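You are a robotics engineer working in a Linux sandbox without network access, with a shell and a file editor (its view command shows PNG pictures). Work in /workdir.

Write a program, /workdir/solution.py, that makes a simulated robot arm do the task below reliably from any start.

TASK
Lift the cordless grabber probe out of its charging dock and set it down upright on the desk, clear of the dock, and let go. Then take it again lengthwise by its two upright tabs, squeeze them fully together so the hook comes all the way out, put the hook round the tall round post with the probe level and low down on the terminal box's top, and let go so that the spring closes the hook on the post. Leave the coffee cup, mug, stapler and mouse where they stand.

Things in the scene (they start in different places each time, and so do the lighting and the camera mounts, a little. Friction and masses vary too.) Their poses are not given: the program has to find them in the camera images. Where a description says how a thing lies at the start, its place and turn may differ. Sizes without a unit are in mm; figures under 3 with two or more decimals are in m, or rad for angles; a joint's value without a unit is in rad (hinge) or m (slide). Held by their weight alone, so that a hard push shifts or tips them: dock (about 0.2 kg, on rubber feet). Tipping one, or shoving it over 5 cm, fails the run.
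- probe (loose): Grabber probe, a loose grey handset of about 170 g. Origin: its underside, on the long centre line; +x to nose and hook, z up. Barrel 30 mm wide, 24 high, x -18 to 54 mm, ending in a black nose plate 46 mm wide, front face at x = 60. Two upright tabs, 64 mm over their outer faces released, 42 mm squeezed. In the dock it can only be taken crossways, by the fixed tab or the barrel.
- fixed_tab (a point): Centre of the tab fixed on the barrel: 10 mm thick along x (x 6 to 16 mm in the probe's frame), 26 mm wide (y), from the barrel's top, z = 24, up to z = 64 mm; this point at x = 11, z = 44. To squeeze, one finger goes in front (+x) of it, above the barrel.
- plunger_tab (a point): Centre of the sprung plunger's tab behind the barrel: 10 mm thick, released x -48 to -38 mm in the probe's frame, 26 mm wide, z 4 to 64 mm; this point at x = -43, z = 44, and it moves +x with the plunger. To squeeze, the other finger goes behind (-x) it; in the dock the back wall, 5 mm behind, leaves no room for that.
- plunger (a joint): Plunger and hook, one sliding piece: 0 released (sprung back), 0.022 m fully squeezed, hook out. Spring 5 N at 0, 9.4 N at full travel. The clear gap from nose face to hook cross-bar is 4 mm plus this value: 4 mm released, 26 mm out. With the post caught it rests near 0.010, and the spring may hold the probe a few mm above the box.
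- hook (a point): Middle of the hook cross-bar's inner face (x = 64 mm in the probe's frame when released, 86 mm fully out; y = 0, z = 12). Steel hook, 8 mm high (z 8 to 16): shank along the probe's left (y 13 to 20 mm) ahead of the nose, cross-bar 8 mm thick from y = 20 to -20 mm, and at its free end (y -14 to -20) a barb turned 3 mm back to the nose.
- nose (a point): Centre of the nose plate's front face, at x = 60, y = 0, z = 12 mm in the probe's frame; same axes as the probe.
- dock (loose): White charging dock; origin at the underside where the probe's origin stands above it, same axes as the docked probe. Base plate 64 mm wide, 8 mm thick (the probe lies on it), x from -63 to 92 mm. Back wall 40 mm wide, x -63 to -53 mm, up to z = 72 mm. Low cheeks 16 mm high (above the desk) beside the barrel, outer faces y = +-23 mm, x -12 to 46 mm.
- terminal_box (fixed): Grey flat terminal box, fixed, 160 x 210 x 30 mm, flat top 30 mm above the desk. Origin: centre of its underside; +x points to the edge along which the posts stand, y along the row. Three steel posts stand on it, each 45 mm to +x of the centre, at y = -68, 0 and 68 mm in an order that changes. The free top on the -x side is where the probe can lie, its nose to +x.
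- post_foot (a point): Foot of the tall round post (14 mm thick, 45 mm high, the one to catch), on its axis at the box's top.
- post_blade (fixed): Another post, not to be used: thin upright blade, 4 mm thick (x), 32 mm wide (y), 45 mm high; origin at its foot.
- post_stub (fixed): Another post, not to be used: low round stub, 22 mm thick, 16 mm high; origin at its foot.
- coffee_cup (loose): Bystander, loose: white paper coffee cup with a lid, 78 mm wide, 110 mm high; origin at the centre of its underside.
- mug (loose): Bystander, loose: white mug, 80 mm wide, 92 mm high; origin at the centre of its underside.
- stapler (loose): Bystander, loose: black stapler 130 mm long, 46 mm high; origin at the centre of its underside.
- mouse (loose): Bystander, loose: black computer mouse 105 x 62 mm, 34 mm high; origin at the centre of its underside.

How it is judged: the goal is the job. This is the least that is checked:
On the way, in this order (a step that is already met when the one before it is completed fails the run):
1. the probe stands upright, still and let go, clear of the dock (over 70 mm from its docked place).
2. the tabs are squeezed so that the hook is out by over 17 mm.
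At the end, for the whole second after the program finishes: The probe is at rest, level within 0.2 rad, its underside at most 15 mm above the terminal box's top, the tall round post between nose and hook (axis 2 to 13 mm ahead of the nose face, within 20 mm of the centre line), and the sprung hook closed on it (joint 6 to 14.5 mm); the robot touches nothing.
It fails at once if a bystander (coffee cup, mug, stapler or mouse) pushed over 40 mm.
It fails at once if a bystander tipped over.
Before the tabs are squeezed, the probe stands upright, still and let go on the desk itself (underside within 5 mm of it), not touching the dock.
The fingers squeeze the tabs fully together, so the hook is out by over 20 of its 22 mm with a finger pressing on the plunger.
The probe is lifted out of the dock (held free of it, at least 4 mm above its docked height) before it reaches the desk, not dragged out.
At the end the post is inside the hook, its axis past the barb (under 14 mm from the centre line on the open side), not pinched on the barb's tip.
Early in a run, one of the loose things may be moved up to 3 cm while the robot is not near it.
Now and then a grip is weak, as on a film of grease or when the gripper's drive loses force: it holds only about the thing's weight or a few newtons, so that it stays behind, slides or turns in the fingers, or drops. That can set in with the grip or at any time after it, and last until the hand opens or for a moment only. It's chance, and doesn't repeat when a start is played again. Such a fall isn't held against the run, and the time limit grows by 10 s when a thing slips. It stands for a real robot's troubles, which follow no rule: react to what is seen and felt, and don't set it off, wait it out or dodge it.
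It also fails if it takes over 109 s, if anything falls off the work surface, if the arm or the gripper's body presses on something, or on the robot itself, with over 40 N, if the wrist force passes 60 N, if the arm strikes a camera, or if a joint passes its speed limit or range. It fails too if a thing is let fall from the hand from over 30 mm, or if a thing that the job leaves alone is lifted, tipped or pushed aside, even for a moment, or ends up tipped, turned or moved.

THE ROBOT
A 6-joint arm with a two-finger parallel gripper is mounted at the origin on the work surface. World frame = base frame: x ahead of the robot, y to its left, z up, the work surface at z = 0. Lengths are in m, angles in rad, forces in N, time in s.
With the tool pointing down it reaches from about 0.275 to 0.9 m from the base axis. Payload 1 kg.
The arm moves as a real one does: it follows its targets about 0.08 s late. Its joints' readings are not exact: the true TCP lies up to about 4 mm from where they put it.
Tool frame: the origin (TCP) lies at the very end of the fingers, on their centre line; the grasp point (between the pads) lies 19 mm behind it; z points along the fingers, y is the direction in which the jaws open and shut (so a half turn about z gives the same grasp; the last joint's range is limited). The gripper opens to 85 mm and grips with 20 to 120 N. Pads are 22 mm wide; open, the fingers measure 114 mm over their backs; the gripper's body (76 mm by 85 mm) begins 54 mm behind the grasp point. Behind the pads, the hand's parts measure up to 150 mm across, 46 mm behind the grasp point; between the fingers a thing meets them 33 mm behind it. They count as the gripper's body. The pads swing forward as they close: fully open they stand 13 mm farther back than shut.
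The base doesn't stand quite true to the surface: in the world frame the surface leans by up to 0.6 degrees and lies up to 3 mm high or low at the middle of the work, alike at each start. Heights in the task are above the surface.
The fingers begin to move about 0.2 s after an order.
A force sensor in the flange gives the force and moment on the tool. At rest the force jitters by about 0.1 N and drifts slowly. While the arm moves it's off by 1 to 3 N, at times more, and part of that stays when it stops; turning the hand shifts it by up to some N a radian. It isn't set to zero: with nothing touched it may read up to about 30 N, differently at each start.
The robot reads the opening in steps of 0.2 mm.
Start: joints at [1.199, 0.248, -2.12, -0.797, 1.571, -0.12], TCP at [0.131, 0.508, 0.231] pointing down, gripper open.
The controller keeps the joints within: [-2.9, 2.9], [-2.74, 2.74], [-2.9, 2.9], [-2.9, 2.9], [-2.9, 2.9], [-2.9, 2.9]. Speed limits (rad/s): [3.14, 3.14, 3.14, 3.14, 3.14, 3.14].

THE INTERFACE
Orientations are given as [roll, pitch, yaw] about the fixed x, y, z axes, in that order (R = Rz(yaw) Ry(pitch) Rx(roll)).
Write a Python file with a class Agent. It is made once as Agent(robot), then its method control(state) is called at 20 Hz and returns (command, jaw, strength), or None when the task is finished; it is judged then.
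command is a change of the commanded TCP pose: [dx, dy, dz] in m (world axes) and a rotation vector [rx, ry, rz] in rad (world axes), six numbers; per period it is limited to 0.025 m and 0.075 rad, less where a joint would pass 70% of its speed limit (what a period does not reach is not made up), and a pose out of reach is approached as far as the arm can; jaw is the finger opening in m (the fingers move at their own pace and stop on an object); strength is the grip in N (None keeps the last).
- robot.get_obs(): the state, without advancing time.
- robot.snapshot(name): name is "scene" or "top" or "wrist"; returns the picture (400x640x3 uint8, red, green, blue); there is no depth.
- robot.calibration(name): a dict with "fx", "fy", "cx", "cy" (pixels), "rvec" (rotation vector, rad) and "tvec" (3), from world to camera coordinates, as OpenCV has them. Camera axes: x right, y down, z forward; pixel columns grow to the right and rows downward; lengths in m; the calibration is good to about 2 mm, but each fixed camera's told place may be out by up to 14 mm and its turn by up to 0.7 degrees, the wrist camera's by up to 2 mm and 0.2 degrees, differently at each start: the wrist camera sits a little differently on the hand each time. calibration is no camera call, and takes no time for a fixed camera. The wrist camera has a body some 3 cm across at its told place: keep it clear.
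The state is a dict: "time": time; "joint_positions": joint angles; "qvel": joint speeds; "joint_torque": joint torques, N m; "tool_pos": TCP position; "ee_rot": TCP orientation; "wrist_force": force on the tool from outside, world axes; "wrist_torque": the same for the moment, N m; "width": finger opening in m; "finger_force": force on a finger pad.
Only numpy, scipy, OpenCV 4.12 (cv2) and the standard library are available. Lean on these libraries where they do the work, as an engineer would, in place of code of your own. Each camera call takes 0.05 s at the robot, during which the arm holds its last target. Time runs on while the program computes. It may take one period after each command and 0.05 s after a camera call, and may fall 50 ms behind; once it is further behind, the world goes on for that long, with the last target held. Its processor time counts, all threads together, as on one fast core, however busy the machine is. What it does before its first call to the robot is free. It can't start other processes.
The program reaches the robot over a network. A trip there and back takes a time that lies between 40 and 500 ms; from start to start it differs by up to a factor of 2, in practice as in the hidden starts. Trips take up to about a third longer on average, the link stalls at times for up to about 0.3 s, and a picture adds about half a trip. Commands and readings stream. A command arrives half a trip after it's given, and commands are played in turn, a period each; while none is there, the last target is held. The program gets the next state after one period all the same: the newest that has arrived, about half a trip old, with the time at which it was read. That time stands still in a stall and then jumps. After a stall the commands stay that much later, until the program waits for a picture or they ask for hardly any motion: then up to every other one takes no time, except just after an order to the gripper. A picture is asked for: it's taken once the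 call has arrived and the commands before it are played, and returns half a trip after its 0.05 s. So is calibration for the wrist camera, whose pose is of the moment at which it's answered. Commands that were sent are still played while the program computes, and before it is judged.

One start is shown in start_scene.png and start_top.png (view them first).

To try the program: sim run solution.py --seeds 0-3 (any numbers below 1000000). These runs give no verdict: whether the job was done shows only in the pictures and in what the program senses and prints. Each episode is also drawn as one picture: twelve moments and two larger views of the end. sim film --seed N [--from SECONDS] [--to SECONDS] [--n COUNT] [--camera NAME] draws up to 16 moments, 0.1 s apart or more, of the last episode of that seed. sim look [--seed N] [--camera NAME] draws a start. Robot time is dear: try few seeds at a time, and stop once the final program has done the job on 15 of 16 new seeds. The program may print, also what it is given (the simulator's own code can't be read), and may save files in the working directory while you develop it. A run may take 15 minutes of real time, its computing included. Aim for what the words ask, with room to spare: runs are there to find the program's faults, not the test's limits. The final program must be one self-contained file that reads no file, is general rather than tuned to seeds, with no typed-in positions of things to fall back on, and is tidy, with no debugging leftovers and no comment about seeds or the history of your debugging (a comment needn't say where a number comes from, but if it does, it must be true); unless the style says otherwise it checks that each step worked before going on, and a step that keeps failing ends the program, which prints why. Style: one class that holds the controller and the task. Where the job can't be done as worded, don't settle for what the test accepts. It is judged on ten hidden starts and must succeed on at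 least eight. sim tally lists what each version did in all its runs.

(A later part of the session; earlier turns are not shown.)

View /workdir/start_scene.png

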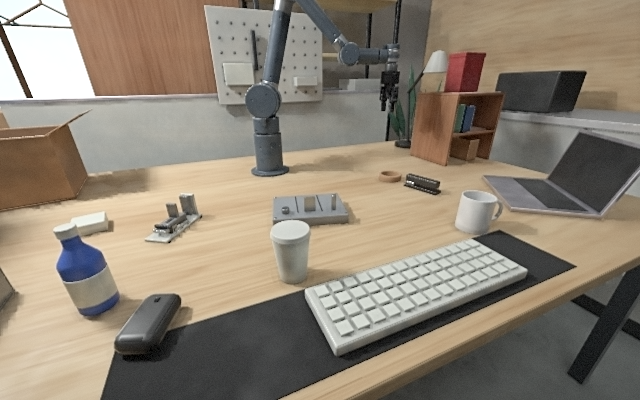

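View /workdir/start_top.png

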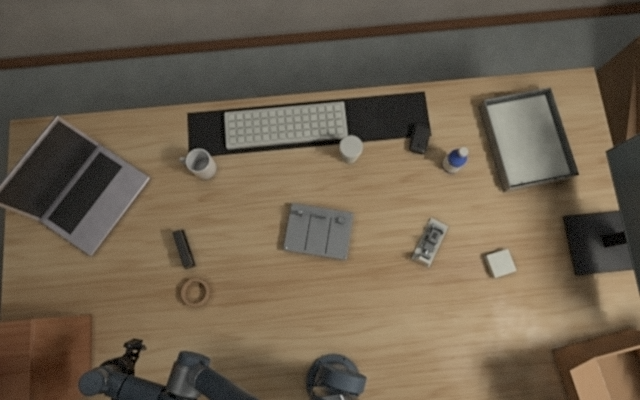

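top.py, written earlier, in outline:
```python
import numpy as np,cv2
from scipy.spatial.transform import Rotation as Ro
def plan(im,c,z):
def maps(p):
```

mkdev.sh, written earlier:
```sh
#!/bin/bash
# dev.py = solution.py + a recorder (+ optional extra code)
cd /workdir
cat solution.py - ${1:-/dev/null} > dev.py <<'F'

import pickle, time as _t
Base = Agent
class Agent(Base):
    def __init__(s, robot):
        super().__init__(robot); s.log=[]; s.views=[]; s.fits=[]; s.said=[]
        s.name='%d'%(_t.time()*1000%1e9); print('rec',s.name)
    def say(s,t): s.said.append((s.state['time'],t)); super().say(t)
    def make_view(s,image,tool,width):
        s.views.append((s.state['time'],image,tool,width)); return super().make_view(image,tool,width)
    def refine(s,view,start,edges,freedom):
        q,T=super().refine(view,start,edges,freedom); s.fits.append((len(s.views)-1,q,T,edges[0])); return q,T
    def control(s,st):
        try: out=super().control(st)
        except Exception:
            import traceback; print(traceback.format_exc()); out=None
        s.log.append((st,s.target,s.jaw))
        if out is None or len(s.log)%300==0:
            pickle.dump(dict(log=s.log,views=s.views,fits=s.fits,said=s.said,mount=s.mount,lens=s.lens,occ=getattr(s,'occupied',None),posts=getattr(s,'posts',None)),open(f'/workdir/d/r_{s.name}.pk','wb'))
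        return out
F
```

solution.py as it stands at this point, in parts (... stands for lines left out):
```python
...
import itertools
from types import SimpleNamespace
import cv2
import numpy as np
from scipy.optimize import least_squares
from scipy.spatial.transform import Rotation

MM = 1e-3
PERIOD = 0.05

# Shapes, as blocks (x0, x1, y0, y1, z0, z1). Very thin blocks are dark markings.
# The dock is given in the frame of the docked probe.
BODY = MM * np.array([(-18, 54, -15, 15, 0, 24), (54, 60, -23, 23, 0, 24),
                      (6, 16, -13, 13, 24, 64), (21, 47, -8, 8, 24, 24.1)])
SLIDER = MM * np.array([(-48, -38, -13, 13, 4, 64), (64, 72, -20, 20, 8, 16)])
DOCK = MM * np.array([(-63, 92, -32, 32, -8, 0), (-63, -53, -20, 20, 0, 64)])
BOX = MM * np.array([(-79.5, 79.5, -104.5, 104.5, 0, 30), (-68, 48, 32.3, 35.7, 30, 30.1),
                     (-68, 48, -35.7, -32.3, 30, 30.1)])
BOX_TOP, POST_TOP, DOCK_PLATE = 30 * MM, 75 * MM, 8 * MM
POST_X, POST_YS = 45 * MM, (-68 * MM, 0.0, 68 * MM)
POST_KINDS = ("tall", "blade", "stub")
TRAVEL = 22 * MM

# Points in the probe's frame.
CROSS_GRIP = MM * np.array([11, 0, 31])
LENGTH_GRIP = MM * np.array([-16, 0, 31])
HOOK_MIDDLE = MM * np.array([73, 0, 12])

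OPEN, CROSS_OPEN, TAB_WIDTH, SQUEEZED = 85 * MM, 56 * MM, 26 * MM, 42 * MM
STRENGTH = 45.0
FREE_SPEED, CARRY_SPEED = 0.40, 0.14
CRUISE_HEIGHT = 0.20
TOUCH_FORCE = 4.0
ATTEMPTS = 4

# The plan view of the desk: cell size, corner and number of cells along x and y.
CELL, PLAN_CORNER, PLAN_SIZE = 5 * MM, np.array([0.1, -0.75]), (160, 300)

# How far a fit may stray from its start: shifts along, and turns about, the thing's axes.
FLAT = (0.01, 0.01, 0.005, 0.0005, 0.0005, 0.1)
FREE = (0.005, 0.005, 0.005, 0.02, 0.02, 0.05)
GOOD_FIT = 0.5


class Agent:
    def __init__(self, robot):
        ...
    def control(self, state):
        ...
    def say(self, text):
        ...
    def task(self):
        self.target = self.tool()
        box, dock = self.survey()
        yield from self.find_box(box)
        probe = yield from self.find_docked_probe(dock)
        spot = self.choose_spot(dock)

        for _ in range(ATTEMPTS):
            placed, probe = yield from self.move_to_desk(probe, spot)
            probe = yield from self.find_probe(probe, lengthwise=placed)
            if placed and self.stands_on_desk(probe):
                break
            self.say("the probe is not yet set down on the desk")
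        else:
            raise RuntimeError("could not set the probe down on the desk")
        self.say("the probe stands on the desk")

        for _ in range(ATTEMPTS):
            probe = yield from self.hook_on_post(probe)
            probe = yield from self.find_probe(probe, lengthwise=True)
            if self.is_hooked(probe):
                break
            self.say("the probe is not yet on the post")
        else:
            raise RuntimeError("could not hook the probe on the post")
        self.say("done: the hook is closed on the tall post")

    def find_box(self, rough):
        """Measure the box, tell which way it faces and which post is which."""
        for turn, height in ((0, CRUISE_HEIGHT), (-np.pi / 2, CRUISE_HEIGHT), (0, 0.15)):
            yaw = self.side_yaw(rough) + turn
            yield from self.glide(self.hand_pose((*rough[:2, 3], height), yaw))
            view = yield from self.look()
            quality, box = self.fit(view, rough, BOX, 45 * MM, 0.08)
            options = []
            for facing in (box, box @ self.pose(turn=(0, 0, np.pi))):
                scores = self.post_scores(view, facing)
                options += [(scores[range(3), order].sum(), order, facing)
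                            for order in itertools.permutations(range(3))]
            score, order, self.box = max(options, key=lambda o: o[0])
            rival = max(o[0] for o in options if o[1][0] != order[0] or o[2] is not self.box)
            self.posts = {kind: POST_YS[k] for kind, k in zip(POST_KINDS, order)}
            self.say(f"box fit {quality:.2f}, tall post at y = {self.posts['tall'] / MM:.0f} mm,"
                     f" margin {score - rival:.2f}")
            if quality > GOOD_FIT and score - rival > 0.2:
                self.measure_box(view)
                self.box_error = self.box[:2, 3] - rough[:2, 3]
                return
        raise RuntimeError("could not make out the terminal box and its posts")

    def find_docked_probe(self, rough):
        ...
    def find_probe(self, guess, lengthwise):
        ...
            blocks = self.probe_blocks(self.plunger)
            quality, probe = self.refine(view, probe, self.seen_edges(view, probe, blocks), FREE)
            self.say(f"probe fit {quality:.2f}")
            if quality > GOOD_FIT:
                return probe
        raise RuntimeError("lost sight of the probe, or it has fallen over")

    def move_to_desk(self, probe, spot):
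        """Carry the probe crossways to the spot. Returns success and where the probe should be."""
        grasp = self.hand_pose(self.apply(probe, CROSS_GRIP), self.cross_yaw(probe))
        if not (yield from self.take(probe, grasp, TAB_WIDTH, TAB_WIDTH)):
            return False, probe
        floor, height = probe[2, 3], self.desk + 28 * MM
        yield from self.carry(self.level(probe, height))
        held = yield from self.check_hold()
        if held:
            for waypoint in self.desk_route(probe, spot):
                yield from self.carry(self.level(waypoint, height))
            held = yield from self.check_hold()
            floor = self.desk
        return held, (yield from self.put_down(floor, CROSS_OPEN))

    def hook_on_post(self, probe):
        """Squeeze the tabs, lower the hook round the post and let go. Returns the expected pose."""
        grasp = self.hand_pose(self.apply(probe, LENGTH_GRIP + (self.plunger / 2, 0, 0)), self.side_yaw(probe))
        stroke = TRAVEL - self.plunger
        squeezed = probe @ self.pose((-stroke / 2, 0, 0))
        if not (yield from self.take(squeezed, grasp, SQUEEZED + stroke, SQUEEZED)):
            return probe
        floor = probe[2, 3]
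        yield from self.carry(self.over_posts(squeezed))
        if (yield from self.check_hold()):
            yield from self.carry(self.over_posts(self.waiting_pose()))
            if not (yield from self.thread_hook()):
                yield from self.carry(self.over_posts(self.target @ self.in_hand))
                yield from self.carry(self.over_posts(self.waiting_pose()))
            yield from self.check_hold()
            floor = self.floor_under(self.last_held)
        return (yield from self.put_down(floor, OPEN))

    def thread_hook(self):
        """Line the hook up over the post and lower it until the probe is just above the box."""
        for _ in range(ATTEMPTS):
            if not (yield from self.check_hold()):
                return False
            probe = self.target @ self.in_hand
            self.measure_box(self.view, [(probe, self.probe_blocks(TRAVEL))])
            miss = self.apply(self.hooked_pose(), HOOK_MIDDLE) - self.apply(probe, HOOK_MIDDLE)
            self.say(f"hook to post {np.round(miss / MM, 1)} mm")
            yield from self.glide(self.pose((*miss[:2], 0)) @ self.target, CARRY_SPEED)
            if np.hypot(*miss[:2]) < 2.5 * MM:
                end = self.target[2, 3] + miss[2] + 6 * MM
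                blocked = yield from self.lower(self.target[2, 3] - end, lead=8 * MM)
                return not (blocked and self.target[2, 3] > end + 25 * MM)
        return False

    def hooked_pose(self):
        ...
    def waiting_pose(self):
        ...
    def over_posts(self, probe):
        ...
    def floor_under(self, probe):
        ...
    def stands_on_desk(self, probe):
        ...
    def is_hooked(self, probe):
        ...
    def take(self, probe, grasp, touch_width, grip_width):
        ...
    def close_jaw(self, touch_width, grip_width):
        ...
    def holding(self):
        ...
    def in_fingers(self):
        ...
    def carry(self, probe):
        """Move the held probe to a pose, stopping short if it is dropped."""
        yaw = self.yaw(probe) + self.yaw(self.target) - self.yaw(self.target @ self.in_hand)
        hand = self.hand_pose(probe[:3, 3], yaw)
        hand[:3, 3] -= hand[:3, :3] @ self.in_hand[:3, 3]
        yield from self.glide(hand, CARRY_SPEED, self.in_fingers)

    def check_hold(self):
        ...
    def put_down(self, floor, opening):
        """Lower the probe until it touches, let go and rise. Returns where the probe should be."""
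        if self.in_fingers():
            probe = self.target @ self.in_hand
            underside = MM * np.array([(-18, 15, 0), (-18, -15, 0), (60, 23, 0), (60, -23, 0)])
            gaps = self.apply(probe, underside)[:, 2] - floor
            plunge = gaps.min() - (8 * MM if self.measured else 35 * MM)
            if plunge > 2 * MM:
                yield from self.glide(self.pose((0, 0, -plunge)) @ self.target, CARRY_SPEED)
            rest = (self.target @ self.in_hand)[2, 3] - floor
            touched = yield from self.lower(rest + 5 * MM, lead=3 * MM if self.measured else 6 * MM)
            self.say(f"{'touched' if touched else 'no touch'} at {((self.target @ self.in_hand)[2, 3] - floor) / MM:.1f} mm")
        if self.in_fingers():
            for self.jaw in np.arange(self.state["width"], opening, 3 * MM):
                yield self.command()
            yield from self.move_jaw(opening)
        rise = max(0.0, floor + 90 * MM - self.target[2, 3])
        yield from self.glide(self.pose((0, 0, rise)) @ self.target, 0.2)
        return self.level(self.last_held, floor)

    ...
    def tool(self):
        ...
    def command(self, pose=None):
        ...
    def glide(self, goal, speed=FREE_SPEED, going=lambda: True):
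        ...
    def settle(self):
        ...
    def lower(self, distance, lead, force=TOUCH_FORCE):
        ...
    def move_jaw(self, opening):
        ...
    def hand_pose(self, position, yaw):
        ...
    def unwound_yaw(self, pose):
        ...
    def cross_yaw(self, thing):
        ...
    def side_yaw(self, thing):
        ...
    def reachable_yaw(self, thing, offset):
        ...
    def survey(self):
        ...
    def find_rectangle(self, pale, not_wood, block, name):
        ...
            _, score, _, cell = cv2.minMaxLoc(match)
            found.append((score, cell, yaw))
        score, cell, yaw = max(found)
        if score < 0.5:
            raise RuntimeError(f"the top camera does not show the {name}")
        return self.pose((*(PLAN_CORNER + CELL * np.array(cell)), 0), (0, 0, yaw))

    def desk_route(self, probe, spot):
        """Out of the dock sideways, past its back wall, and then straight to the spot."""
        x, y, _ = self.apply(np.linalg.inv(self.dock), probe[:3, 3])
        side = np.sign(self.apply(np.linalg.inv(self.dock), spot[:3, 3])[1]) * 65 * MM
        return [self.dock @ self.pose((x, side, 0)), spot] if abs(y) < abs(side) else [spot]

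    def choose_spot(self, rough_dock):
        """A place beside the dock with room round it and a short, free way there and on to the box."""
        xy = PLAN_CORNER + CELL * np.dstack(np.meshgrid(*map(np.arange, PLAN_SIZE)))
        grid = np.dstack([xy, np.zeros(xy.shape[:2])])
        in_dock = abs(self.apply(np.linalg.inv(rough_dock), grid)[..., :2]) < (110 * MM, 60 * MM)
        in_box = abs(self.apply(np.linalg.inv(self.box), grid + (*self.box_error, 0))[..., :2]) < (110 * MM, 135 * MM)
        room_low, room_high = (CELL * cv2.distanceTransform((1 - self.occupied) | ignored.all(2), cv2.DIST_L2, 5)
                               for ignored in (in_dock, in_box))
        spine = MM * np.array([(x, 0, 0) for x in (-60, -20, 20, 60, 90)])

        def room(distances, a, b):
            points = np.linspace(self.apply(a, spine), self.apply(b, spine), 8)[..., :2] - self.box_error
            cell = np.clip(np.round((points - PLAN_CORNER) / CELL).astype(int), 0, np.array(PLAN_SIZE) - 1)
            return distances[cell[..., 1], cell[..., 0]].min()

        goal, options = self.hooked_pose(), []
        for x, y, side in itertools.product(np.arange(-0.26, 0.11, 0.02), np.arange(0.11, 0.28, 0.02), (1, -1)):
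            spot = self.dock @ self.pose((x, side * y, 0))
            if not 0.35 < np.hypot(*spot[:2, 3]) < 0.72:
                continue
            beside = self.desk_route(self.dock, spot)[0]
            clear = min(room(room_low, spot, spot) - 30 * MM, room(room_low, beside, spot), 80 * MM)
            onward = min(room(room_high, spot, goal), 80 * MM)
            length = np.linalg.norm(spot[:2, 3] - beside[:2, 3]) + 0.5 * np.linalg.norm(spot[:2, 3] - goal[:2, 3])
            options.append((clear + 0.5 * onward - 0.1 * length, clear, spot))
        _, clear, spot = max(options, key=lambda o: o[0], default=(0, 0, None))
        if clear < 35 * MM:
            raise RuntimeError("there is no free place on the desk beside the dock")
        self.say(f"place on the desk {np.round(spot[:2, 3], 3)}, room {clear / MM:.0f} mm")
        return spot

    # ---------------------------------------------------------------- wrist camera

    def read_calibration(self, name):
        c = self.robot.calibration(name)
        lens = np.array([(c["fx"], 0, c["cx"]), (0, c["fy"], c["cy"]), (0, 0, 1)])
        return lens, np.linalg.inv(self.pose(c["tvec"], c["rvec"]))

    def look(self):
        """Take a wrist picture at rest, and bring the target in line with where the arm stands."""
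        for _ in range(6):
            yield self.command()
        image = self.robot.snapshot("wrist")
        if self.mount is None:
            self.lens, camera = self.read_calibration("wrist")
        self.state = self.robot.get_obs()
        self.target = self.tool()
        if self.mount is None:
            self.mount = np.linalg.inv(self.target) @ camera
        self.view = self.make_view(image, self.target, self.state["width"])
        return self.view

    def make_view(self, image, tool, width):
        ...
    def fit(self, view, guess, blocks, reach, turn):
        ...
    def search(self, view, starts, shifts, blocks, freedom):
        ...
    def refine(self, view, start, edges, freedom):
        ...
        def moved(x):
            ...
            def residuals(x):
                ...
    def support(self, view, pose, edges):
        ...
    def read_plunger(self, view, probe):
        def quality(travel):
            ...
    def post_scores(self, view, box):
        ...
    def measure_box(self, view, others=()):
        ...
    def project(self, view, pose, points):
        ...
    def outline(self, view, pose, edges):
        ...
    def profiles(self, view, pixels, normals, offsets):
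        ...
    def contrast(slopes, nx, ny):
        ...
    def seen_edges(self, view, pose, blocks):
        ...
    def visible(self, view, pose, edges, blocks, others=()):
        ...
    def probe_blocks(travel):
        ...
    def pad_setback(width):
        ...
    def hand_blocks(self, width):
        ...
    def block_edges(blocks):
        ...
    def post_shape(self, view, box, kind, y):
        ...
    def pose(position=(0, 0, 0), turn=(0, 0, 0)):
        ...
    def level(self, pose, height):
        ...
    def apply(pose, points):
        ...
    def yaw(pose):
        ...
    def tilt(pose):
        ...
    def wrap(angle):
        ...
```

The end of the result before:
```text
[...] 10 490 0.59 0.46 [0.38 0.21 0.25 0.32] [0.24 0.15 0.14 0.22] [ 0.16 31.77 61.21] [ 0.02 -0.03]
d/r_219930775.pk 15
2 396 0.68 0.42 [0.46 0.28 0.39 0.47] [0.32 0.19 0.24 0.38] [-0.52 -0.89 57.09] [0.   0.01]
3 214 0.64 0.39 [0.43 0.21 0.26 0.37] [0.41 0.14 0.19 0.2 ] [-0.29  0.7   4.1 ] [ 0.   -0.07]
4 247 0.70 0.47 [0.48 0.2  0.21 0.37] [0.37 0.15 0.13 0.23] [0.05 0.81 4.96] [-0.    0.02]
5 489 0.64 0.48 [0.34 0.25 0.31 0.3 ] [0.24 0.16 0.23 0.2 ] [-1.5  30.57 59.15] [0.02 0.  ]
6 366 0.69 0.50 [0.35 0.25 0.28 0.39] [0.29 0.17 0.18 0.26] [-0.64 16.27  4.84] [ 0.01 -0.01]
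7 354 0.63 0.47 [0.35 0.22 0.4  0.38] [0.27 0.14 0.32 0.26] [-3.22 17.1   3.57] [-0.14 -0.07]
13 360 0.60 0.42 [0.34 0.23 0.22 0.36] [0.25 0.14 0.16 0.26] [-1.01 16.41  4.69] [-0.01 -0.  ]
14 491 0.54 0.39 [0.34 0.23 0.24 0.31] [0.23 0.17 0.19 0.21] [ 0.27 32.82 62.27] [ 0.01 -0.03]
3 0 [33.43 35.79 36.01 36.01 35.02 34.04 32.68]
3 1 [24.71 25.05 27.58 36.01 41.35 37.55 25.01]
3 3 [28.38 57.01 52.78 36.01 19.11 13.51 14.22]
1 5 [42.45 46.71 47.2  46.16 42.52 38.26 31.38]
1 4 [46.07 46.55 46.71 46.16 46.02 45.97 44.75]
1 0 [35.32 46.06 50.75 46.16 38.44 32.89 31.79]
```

```bash
cd /workdir; python3 - <<'E'
s=open('solution.py').read()
s=s.replace("(21, 47, -8, 8, 24, 24.1)","(20, 48, -7, 7, 24, 24.1)")
a=s.index("    def desk_route(self"); b=s.index("    # ---------------------------------------------------------------- wrist camera")
s=s[:a]+'''    def map_room(self, rough_dock):
        """Distance from each cell to the nearest thing other than the dock and the box."""
        xy = PLAN_CORNER + CELL * np.dstack(np.meshgrid(*map(np.arange, PLAN_SIZE)))
        middle = self.pose((-DOCK[0, :2].mean(), 0, 0))
        known = np.minimum(self.distance(xy, rough_dock @ middle, DOCK[0]),
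                           self.distance(xy + self.map_error, self.box, BOX[0])) < 25 * MM
        self.room_map = CELL * cv2.distanceTransform((1 - self.occupied) | known, cv2.DIST_L2, 5)

    def distance(self, xy, pose, block):
        """Distance in the plane from points to a block's outline."""
        local = (xy - pose[:2, 3]) @ pose[:2, :2]
        return np.linalg.norm(np.maximum(0, np.maximum(block[0:4:2] - local, local - block[1:4:2])), axis=-1)

    def room(self, starts, ends, yaw, end_yaw):
        """Least distances from the probe's centre line to mapped things, the dock and the box,
        on straight moves from starts to ends. Moves that leave the arm's easy reach get none."""
        t = np.linspace(0, 1, 14)[:, None, None]
        origins = starts * (1 - t) + ends * t
        yaws = yaw + t * self.wrap(end_yaw - yaw)
        xy = origins + SPINE[:, None, None, None] * np.concatenate([np.cos(yaws), np.sin(yaws)], -1)
        cell = np.clip(np.round((xy - self.map_error - PLAN_CORNER) / CELL).astype(int), 0, np.array(PLAN_SIZE) - 1)
        reach = np.linalg.norm(origins, axis=-1)
        things = self.room_map[cell[..., 1], cell[..., 0]] * ((reach > 0.32) & (reach < 0.8))
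        return [d.min((0, 1)) for d in (things, self.distance(xy, self.dock, DOCK[0]),
                                        self.distance(xy, self.box, BOX[0]))]

    def plan_desk_route(self, probe):
        """Waypoints, low over the desk, to a free place from which the box is easily reached.

        A probe at the dock first leaves it sideways, past the back wall, and may then back up.
        """
        here, yaw = probe[:2, 3], self.yaw(probe)
        goal = self.waiting_pose()
        spots = np.array(list(itertools.product(np.arange(0.34, 0.72, 0.025), np.arange(-0.6, 0.6, 0.025))))
        things, dock, box = self.room(spots, spots, yaw, yaw)
        at_spot = np.minimum.reduce([things - 20 * MM, dock, box + KNOWN_BONUS])
        spots, at_spot = spots[at_spot > MIN_ROOM], at_spot[at_spot > MIN_ROOM]
        things, dock, _ = self.room(spots, goal[:2, 3], yaw, self.yaw(goal))
        onward = np.minimum(things, dock + KNOWN_BONUS)
        merit = np.minimum(at_spot, AMPLE_ROOM) + np.minimum(onward, AMPLE_ROOM) \\
            - 0.1 * np.linalg.norm(spots - goal[:2, 3], axis=1)

        exits = [[here]]
        x, y, _ = self.apply(np.linalg.inv(self.dock), probe[:3, 3])
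        if self.room(here, here, yaw, yaw)[1][0] < 30 * MM:
            sides = (1, -1) if abs(y) < 10 * MM else (np.sign(y),)
            exits = [[self.apply(self.dock, np.array([x - b, side * 70 * MM, 0]))[:2] for b in sorted({0, back})]
                     for side in sides for back in (0, 0.1, 0.2)]
        options = []
        for way in exits if len(spots) else []:
            legs = [self.room(a, b, yaw, yaw) for a, b in ((way[0], way[-1]), (way[-1], spots))]
            clear = np.minimum(*(np.minimum(t, np.minimum(d, b) + KNOWN_BONUS) for t, d, b in legs))
            length = np.linalg.norm(way[-1] - way[0]) + np.linalg.norm(spots - way[-1], axis=1)
            score = merit + 2 * np.minimum(clear, AMPLE_ROOM) - 0.06 * length
            k = score.argmax()
            options.append((score[k], clear[k], way + [spots[k]]))
        _, clear, route = max(options, key=lambda o: o[0], default=(0, 0, None))
        if clear < 35 * MM:
            raise RuntimeError("there is no free way to a free place on the desk")
        self.say(f"route {np.round(route, 2).tolist()} with {clear / MM:.0f} mm of room")
        return [self.pose((*xy, self.desk + LOW_CARRY), (0, 0, yaw)) for xy in route]

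    def carry_height(self, probe):
        """Height for the way to the box: just over the posts, or over the cups if a thing is near."""
        goal = self.waiting_pose()
        things, dock, _ = self.room(probe[:2, 3], goal[:2, 3], self.yaw(probe), self.yaw(goal))
        self.say(f"onward room {things[0] / MM:.0f} {dock[0] / MM:.0f}")
        return self.over_posts(goal)[2, 3] if things[0] > MIN_ROOM + 15 * MM else self.desk + HIGH_CARRY

'''+s[b:]
s=s.replace("self.box_error","self.map_error")
s=s.replace("""        spot = self.choose_spot(dock)
""","""        self.map_room(dock)
""").replace("self.move_to_desk(probe, spot)","self.move_to_desk(probe)")
s=s.replace('''    def move_to_desk(self, probe, spot):
        """Carry the probe crossways to the spot. Returns success and where the probe should be."""
''','''    def move_to_desk(self, probe):
        """Carry the probe crossways to a free place. Returns success and where the probe should be."""
        route = self.plan_desk_route(probe)
''').replace("""        floor, height = probe[2, 3], self.desk + 28 * MM
        yield from self.carry(self.level(probe, height))
""","""        floor = probe[2, 3]
        yield from self.carry(self.level(probe, self.desk + LOW_CARRY))
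""").replace("""            for waypoint in self.desk_route(probe, spot):
                yield from self.carry(self.level(waypoint, height))
""","""            for waypoint in route:
                yield from self.carry(waypoint)
""")
s=s.replace("""        floor = probe[2, 3]
        yield from self.carry(self.over_posts(squeezed))
        if (yield from self.check_hold()):
            yield from self.carry(self.over_posts(self.waiting_pose()))
""","""        floor, height = probe[2, 3], self.carry_height(squeezed)
        yield from self.carry(self.level(squeezed, height))
        if (yield from self.check_hold()):
            yield from self.carry(self.level(self.waiting_pose(), height))
            yield from self.carry(self.over_posts(self.waiting_pose()))
""")
s=s.replace("""        yield from self.glide(hand, CARRY_SPEED, self.in_fingers)
""","""        if np.abs(hand - self.target).max() > 0.5 * MM:
            yield from self.glide(hand, CARRY_SPEED, self.in_fingers)
""")
s=s.replace("CRUISE_HEIGHT = 0.20\n","CRUISE_HEIGHT = 0.20\nLOW_CARRY, HIGH_CARRY = 28 * MM, 130 * MM  # the probe's underside clears the dock's cheeks, or the cups\n")
s=s.replace("""
# How far a fit""","""
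# Room is measured from points along the probe's centre line. The dock and the box are
# measured closely, so they count as further away than things seen only from the top.
SPINE = MM * np.array([-60, -20, 20, 60, 90])
MIN_ROOM, AMPLE_ROOM, KNOWN_BONUS = 60 * MM, 95 * MM, 45 * MM

# How far a fit""")
s=s.replace("85 * MM, 56 * MM, 26 * MM","85 * MM, 48 * MM, 26 * MM").replace("FREE_SPEED, CARRY_SPEED = 0.40, 0.14","FREE_SPEED, CARRY_SPEED = 0.40, 0.16")
s=s.replace('''        """Take a wrist picture at rest, and bring the target in line with where the arm stands."""''','''        """Take a wrist picture at rest. The first also tells where the camera and the target are."""''')
s=s.replace("""        self.target = self.tool()
        if self.mount is None:
            self.mount = np.linalg.inv(self.target) @ camera
        self.view = self.make_view(image, self.target, self.state["width"])
""","""        if self.mount is None:
            self.target = self.tool()
            self.mount = np.linalg.inv(self.target) @ camera
        self.view = self.make_view(image, self.tool(), self.state["width"])
""")
s=s.replace("""            probe = self.target @ self.in_hand
            self.measure_box(""","""            probe = self.view.tool @ self.in_hand
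            self.measure_box(""")
s=s.replace("self.lower(rest + 5 * MM","self.lower(rest + 8 * MM")
s=s.replace("r_{s.name}","r_{s.name}")
open('solution.py','w').write(s)
m=open('mkdev.sh').read()
m=m.replace("s.name='%d'%(_t.time()*1000%1e9)","s.name='%d'%(_t.time()*1e6%1e11)")
open('mkdev.sh','w').write(m)
E
cat > t4.py <<'E'
import pickle,glob,time
from solution import *
from top import plan
tiles=[]
for f in sorted(glob.glob('d/r_2198*')+glob.glob('d/r_2199*')+glob.glob('d/r_2196*')):
    r=pickle.load(open(f,'rb'));a=Agent(None);a.occupied=r['occ'];a.posts=r['posts'];a.state={'time':0}
    a.box=[x for x in r['fits'] if x[0]==0][-1][2];a.dock=max([x for x in r['fits'] if x[0]==1],key=lambda x:x[1])[2];a.desk=0
    th=cv2.GaussianBlur(r['occ'].astype(np.float32),(0,0),.5)
    bs=[a.find_rectangle(th,th,b,'x') for b in (BOX[0],DOCK[0])]
    a.map_error=a.box[:2,3]-bs[0][:2,3];a.map_room(bs[1])
    t=time.time();R=a.plan_desk_route(a.dock);print(time.time()-t,a.carry_height(R[-1]))
    m=cv2.cvtColor(cv2.resize(r['occ']*160,None,fx=3,fy=3),8)
    px=lambda p:tuple((((p[:2]-a.map_error-PLAN_CORNER)/CELL+.5)*3).astype(int))
    W=[a.dock]+R+[a.waiting_pose()]
    for A,B in zip(W,W[1:]): cv2.line(m,px(A[:3,3]),px(B[:3,3]),(0,0,255))
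    for A in W: cv2.line(m,px(a.apply(A,np.array([-.048,0,0]))),px(a.apply(A,np.array([.09,0,0]))),(0,255,0),3)
    tiles.append(m)
tiles+=[tiles[0]*0]*(-len(tiles)%4)
cv2.imwrite('m.png',np.vstack([np.hstack(tiles[i:i+4]) for i in range(0,len(tiles),4)]))
E
OMP_NUM_THREADS=1 python3 t4.py
```

View /workdir/m.png

```text
  0.0 s  route [[0.46, -0.35], [0.42, -0.17]] with 83 mm of room
  0.0 s  onward room 175 193
0.04049348831176758 0.07784998209334162
  0.0 s  route [[0.56, -0.32], [0.37, -0.26], [0.44, -0.07]] with 75 mm of room
  0.0 s  onward room 130 102
0.030792951583862305 0.07834465446788708
  0.0 s  route [[0.46, -0.21], [0.49, 0.0]] with 83 mm of room
  0.0 s  onward room 126 247
0.026961803436279297 0.07606862476058776
  0.0 s  route [[0.5, -0.3], [0.44, 0.0]] with 83 mm of room
  0.0 s  onward room 225 332
0.019585609436035156 0.0770637470470479
  0.0 s  route [[0.51, -0.25], [0.42, 0.13]] with 83 mm of room
  0.0 s  onward room 38 304
0.026120424270629883 0.13
  0.0 s  route [[0.4, -0.28], [0.47, -0.1]] with 83 mm of room
  0.0 s  onward room 131 207
0.025273799896240234 0.07891595666916429
  0.0 s  route [[0.53, -0.38], [0.34, -0.32], [0.42, -0.02]] with 83 mm of room
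  0.0 s  onward room 96 204
0.021357297897338867 0.07754940731078205
```

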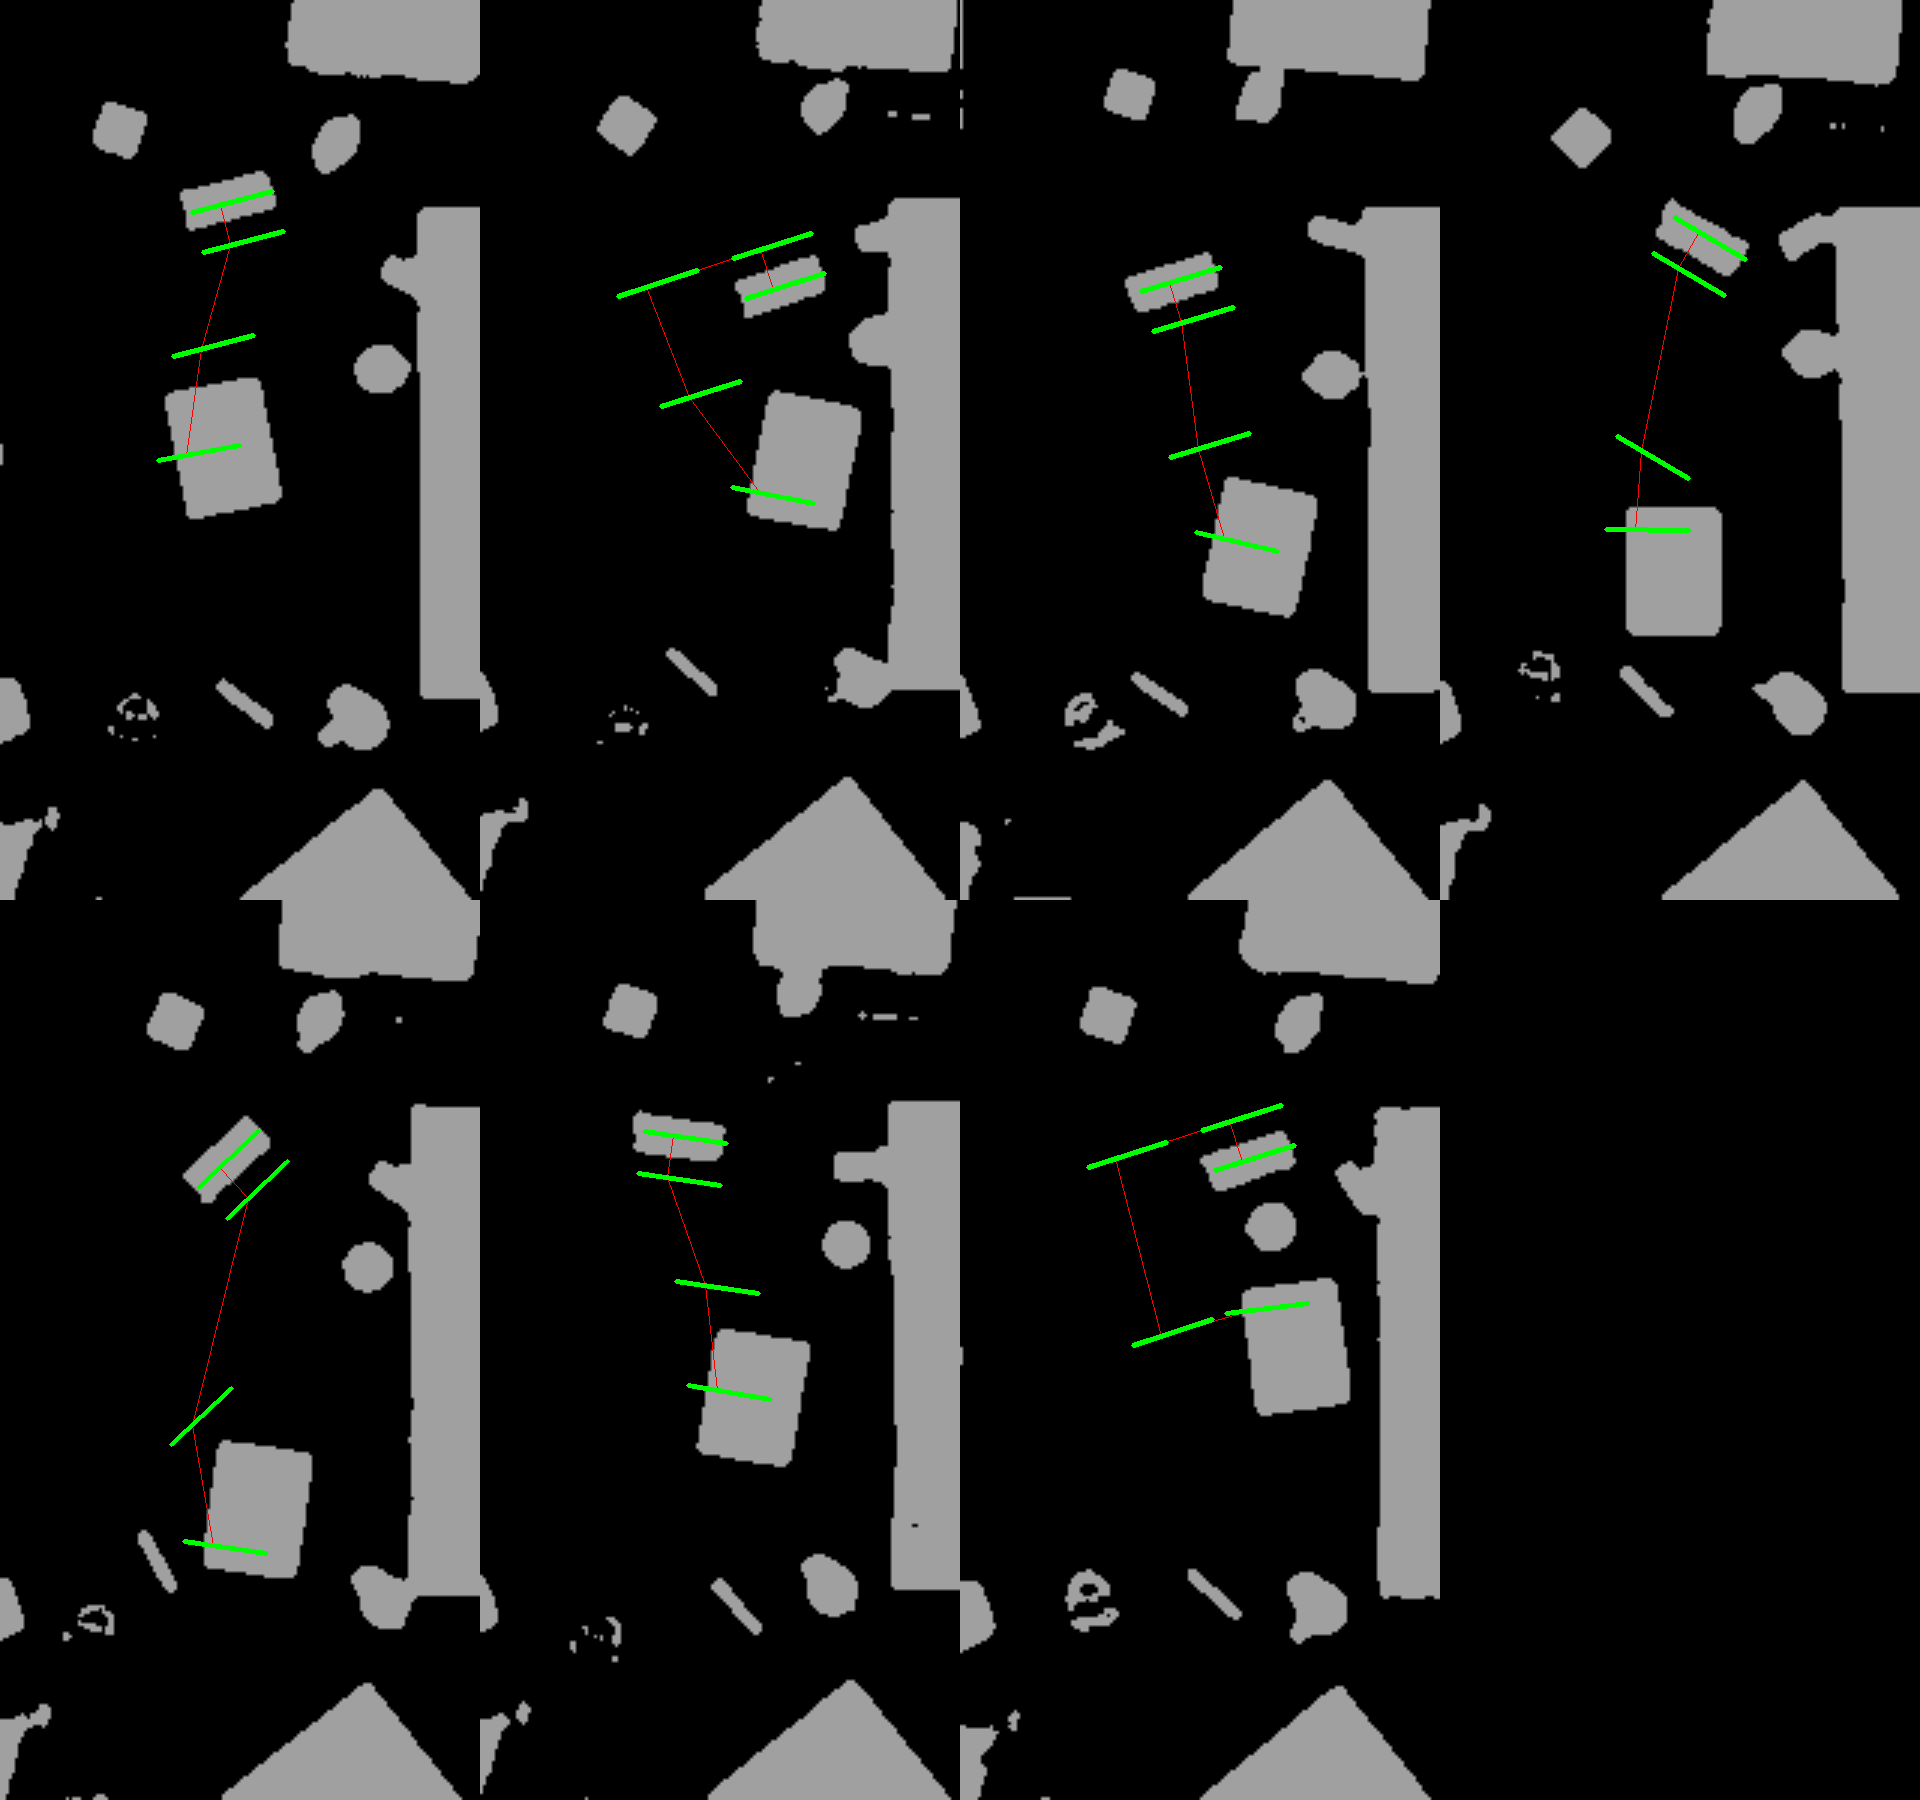

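```bash
cd /workdir; python3 - <<'E'
s=open('solution.py').read()
a=s.index("    def carry_height(self"); b=s.index("    # ---------------------------------------------------------------- wrist camera")
s=s[:a]+'''    def carry_height(self, probe):
        """Height for the way to the box: just over the posts, or over the cups if a thing is in the way."""
        goal = self.waiting_pose()
        on_way, at_goal = (self.room(start[:2, 3], goal[:2, 3], self.yaw(start), self.yaw(goal))[0][0]
                           for start in (probe, goal))
        free = on_way > min(MIN_ROOM + 15 * MM, at_goal - CELL)
        return self.over_posts(goal)[2, 3] if free else self.desk + HIGH_CARRY

'''+s[b:]
s=s.replace("CROSS_GRIP = MM * np.array([11, 0, 31])","CROSS_GRIP = MM * np.array([11, 0, 33])")
open('solution.py','w').write(s)
E
./mkdev.sh; sim run dev.py --seeds 9-16 > o1.txt; grep -v -E "box 0|box fit|dock fit|drawn" o1.txt
```

```text
seed 9: ran (51.33 s, 2.39 s of it while the program computed)
  peaks (forces smoothed over 0.04 s; joint_speed as a share of its limit): {'wrist_N': 19.81, 'joint_speed': 0.37}
  printed:
    rec 20225480888
     10.0 s  probe fit 0.69
     10.0 s  route [[0.53, -0.38], [0.34, -0.32], [0.42, -0.02]] with 83 mm of room
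     13.9 s  gripped at 25.2 mm
     15.1 s  in hand: fit 0.68, off by 3.6 mm, tilt 0.06, opening 25.2 mm
     21.6 s  in hand: fit 0.73, off by 2.2 mm, tilt 0.04, opening 25.2 mm
     25.1 s  touched at -1.2 mm
     29.6 s  probe fit 0.65
     29.6 s  the probe stands on the desk
     34.0 s  gripped at 40.7 mm
     35.7 s  in hand: fit 0.70, off by 1.6 mm, tilt 0.01, opening 40.5 mm
     38.3 s  in hand: fit 0.65, off by 1.1 mm, tilt 0.00, opening 40.5 mm
     38.3 s  hook to post [ 35.2  -4.8 -49.8] mm
     39.7 s  in hand: fit 0.66, off by 1.1 mm, tilt 0.00, opening 40.5 mm
     39.7 s  hook to post [ -0.9   1.4 -51.5] mm
     44.7 s  in hand: fit 0.62, off by 1.1 mm, tilt 0.01, opening 40.5 mm
     46.6 s  touched at -1.0 mm
     49.7 s  probe fit 0.60
     49.7 s  post at [65.9 -1.3  2. ] mm in the probe's frame, plunger at 9 mm
     49.7 s  done: the hook is closed on the tall post
seed 10: ran (45.74 s, 2.31 s of it while the program computed)
  peaks (forces smoothed over 0.04 s; joint_speed as a share of its limit): {'wrist_N': 14.11, 'joint_speed': 0.38}
  printed:
    rec 20225483226
      8.3 s  probe fit 0.70
      8.3 s  route [[0.52, -0.26], [0.49, -0.12]] with 83 mm of room
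     12.2 s  gripped at 25.2 mm
     13.4 s  in hand: fit 0.74, off by 4.7 mm, tilt 0.06, opening 25.2 mm
     16.5 s  in hand: fit 0.78, off by 4.1 mm, tilt 0.02, opening 25.2 mm
     20.0 s  touched at -2.9 mm
     24.3 s  probe fit 0.70
     24.3 s  the probe stands on the desk
     28.5 s  gripped at 40.7 mm
     30.2 s  in hand: fit 0.74, off by 2.0 mm, tilt 0.01, opening 40.7 mm
     33.5 s  in hand: fit 0.68, off by 2.3 mm, tilt 0.02, opening 40.7 mm
     33.5 s  hook to post [ 34.1  -5.8 -51.6] mm
     34.9 s  in hand: fit 0.69, off by 2.3 mm, tilt 0.02, opening 40.7 mm
     34.9 s  hook to post [  0.3  -0.3 -51.7] mm
     39.6 s  in hand: fit 0.62, off by 2.1 mm, tilt 0.01, opening 40.7 mm
     41.1 s  touched at 0.4 mm
     44.0 s  probe fit 0.58
     44.0 s  post at [65.2  1.3  0.2] mm in the probe's frame, plunger at 9 mm
     44.0 s  done: the hook is closed on the tall post
seed 11: ran (43.76 s, 2.38 s of it while the program computed)
  peaks (forces smoothed over 0.04 s; joint_speed as a share of its limit): {'wrist_N': 17.55, 'joint_speed': 0.37}
  printed:
    rec 20225627377
      8.4 s  probe fit 0.70
      8.4 s  route [[0.53, -0.29], [0.35, -0.19], [0.44, -0.02]] with 83 mm of room
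     11.5 s  gripped at 25.2 mm
     12.5 s  in hand: fit 0.74, off by 0.8 mm, tilt 0.01, opening 25.2 mm
     17.8 s  in hand: fit 0.77, off by 0.5 mm, tilt 0.01, opening 25.2 mm
     20.2 s  touched at 0.9 mm
     24.3 s  probe fit 0.71
     24.3 s  the probe stands on the desk
     27.9 s  gripped at 40.7 mm
     29.4 s  in hand: fit 0.73, off by 0.9 mm, tilt 0.01, opening 40.7 mm
     32.6 s  in hand: fit 0.71, off by 1.0 mm, tilt 0.01, opening 40.7 mm
     32.6 s  hook to post [ 24.8 -24.7 -50.4] mm
     33.8 s  in hand: fit 0.70, off by 0.8 mm, tilt 0.02, opening 40.7 mm
     33.8 s  hook to post [ -0.7  -0.9 -51.6] mm
     37.9 s  in hand: fit 0.63, off by 1.2 mm, tilt 0.02, opening 40.7 mm
     39.4 s  touched at -0.6 mm
     42.2 s  probe fit 0.58
     42.2 s  post at [66.4  2.5  1.7] mm in the probe's frame, plunger at 9 mm
     42.2 s  done: the hook is closed on the tall post
seed 12: ran (42.27 s, 2.35 s of it while the program computed)
  peaks (forces smoothed over 0.04 s; joint_speed as a share of its limit): {'wrist_N': 17.23, 'joint_speed': 0.38}
  printed:
    rec 20225628173
      7.9 s  probe fit 0.72
      7.9 s  route [[0.52, -0.24], [0.47, -0.05]] with 83 mm of room
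     11.2 s  gripped at 25.2 mm
     12.3 s  in hand: fit 0.74, off by 3.7 mm, tilt 0.04, opening 25.2 mm
     15.8 s  in hand: fit 0.76, off by 2.9 mm, tilt 0.03, opening 25.2 mm
     18.8 s  touched at -2.2 mm
     22.9 s  probe fit 0.71
     22.9 s  the probe stands on the desk
     26.6 s  gripped at 40.7 mm
     28.2 s  in hand: fit 0.74, off by 1.4 mm, tilt 0.01, opening 40.5 mm
     30.3 s  in hand: fit 0.71, off by 1.1 mm, tilt 0.01, opening 40.5 mm
     30.3 s  hook to post [ 34.5   2.9 -51.9] mm
     31.6 s  in hand: fit 0.71, off by 1.0 mm, tilt 0.01, opening 40.5 mm
     31.6 s  hook to post [  0.7  -0.1 -51.3] mm
     35.9 s  in hand: fit 0.65, off by 1.3 mm, tilt 0.00, opening 40.5 mm
     37.7 s  touched at -1.9 mm
     40.6 s  probe fit 0.58
     40.6 s  post at [65.5  0.6  2. ] mm in the probe's frame, plunger at 9 mm
     40.6 s  done: the hook is closed on the tall post
seed 13: ran (51.83 s, 2.33 s of it while the program computed)
  peaks (forces smoothed over 0.04 s; joint_speed as a share of its limit): {'wrist_N': 22.13, 'joint_speed': 0.37}
  printed:
    rec 20277791904
      8.7 s  probe fit 0.70
      8.7 s  route [[0.52, -0.29], [0.32, -0.29], [0.34, 0.1]] with 83 mm of room
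     12.9 s  gripped at 25.2 mm
     14.3 s  in hand: fit 0.69, off by 3.9 mm, tilt 0.07, opening 25.2 mm
     21.5 s  in hand: fit 0.74, off by 2.0 mm, tilt 0.02, opening 25.2 mm
     25.1 s  touched at -0.1 mm
     29.7 s  probe fit 0.65
     29.7 s  the probe stands on the desk
     34.2 s  gripped at 40.7 mm
     35.9 s  in hand: fit 0.71, off by 0.8 mm, tilt 0.01, opening 40.5 mm
     38.4 s  in hand: fit 0.69, off by 1.3 mm, tilt 0.01, opening 40.5 mm
     38.4 s  hook to post [ 34.   -8.  -49.5] mm
     40.0 s  in hand: fit 0.69, off by 1.2 mm, tilt 0.01, opening 40.5 mm
     40.0 s  hook to post [ -0.4  -0.4 -49.5] mm
     44.9 s  in hand: fit 0.62, off by 0.8 mm, tilt 0.01, opening 40.5 mm
     47.0 s  touched at -0.7 mm
     50.1 s  probe fit 0.59
     50.1 s  post at [65.9  1.   2. ] mm in the probe's frame, plunger at 9 mm
     50.1 s  done: the hook is closed on the tall post
seed 14: ran (41.73 s, 2.38 s of it while the program computed)
  peaks (forces smoothed over 0.04 s; joint_speed as a share of its limit): {'wrist_N': 13.85, 'joint_speed': 0.46}
  printed:
    rec 20278333923
      7.9 s  probe fit 0.68
      7.9 s  route [[0.5, -0.29], [0.52, -0.02]] with 83 mm of room
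     11.0 s  gripped at 25.2 mm
     12.1 s  in hand: fit 0.75, off by 3.3 mm, tilt 0.06, opening 25.2 mm
     16.1 s  in hand: fit 0.73, off by 1.4 mm, tilt 0.03, opening 25.2 mm
     18.9 s  touched at -1.1 mm
     23.0 s  probe fit 0.65
     23.0 s  the probe stands on the desk
     26.7 s  gripped at 40.7 mm
     28.1 s  in hand: fit 0.68, off by 0.6 mm, tilt 0.01, opening 40.7 mm
     30.9 s  in hand: fit 0.62, off by 0.5 mm, tilt 0.02, opening 40.7 mm
     30.9 s  hook to post [ 30.5  17.4 -51.7] mm
     32.1 s  in hand: fit 0.61, off by 0.5 mm, tilt 0.02, opening 40.7 mm
     32.1 s  hook to post [ -0.3  -0.3 -52.9] mm
     36.2 s  in hand: fit 0.54, off by 0.5 mm, tilt 0.01, opening 40.7 mm
     37.4 s  touched at 1.5 mm
     40.1 s  probe fit 0.54
     40.1 s  post at [66.1 -0.5 -0. ] mm in the probe's frame, plunger at 9 mm
     40.1 s  done: the hook is closed on the tall post
seed 15: ran (48.78 s, 2.33 s of it while the program computed)
  peaks (forces smoothed over 0.04 s; joint_speed as a share of its limit): {'wrist_N': 14.95, 'joint_speed': 0.38}
  printed:
    rec 20280293660
      9.2 s  probe fit 0.69
      9.2 s  route [[0.46, -0.24], [0.47, -0.07]] with 83 mm of room
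     13.5 s  gripped at 25.2 mm
     14.8 s  in hand: fit 0.70, off by 3.1 mm, tilt 0.03, opening 25.2 mm
     18.1 s  in hand: fit 0.72, off by 3.1 mm, tilt 0.03, opening 25.2 mm
     21.9 s  touched at -2.1 mm
     26.5 s  probe fit 0.66
     26.5 s  the probe stands on the desk
     31.0 s  gripped at 40.5 mm
     32.7 s  in hand: fit 0.71, off by 2.5 mm, tilt 0.01, opening 40.5 mm
     35.7 s  in hand: fit 0.67, off by 2.5 mm, tilt 0.00, opening 40.5 mm
     35.7 s  hook to post [ 31.4 -16.5 -50.4] mm
     37.1 s  in hand: fit 0.68, off by 2.5 mm, tilt 0.00, opening 40.5 mm
     37.1 s  hook to post [ -1.    0.1 -51.6] mm
     42.4 s  in hand: fit 0.63, off by 2.6 mm, tilt 0.01, opening 40.5 mm
     44.0 s  touched at 1.9 mm
     47.0 s  probe fit 0.59
     47.0 s  post at [65.6  0.8 -0.1] mm in the probe's frame, plunger at 9 mm
     47.0 s  done: the hook is closed on the tall post
seed 16: ran (43.93 s, 2.49 s of it while the program computed)
  peaks (forces smoothed over 0.04 s; joint_speed as a share of its limit): {'wrist_N': 15.2, 'joint_speed': 0.4}
  printed:
    rec 20292443678
      8.4 s  probe fit 0.69
      8.4 s  route [[0.37, -0.29], [0.49, -0.02]] with 83 mm of room
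     11.9 s  gripped at 25.2 mm
     13.1 s  in hand: fit 0.71, off by 3.6 mm, tilt 0.05, opening 25.2 mm
     17.4 s  in hand: fit 0.73, off by 2.4 mm, tilt 0.03, opening 25.2 mm
     20.5 s  touched at -2.2 mm
     24.6 s  probe fit 0.67
     24.6 s  the probe stands on the desk
     28.2 s  gripped at 40.5 mm
     29.8 s  in hand: fit 0.69, off by 1.1 mm, tilt 0.01, opening 40.5 mm
     32.0 s  in hand: fit 0.66, off by 1.0 mm, tilt 0.01, opening 40.5 mm
     32.0 s  hook to post [ 32.1  12.9 -51.1] mm
     33.4 s  in hand: fit 0.65, off by 1.0 mm, tilt 0.01, opening 40.5 mm
     33.4 s  hook to post [  0.2   0.4 -51.3] mm
     37.5 s  in hand: fit 0.58, off by 1.1 mm, tilt 0.01, opening 40.5 mm
     39.3 s  touched at -1.5 mm
     42.2 s  probe fit 0.56
     42.2 s  post at [65.8 -0.4  2.8] mm in the probe's frame, plunger at 9 mm
     42.2 s  done: the hook is closed on the tall post
8 run
```

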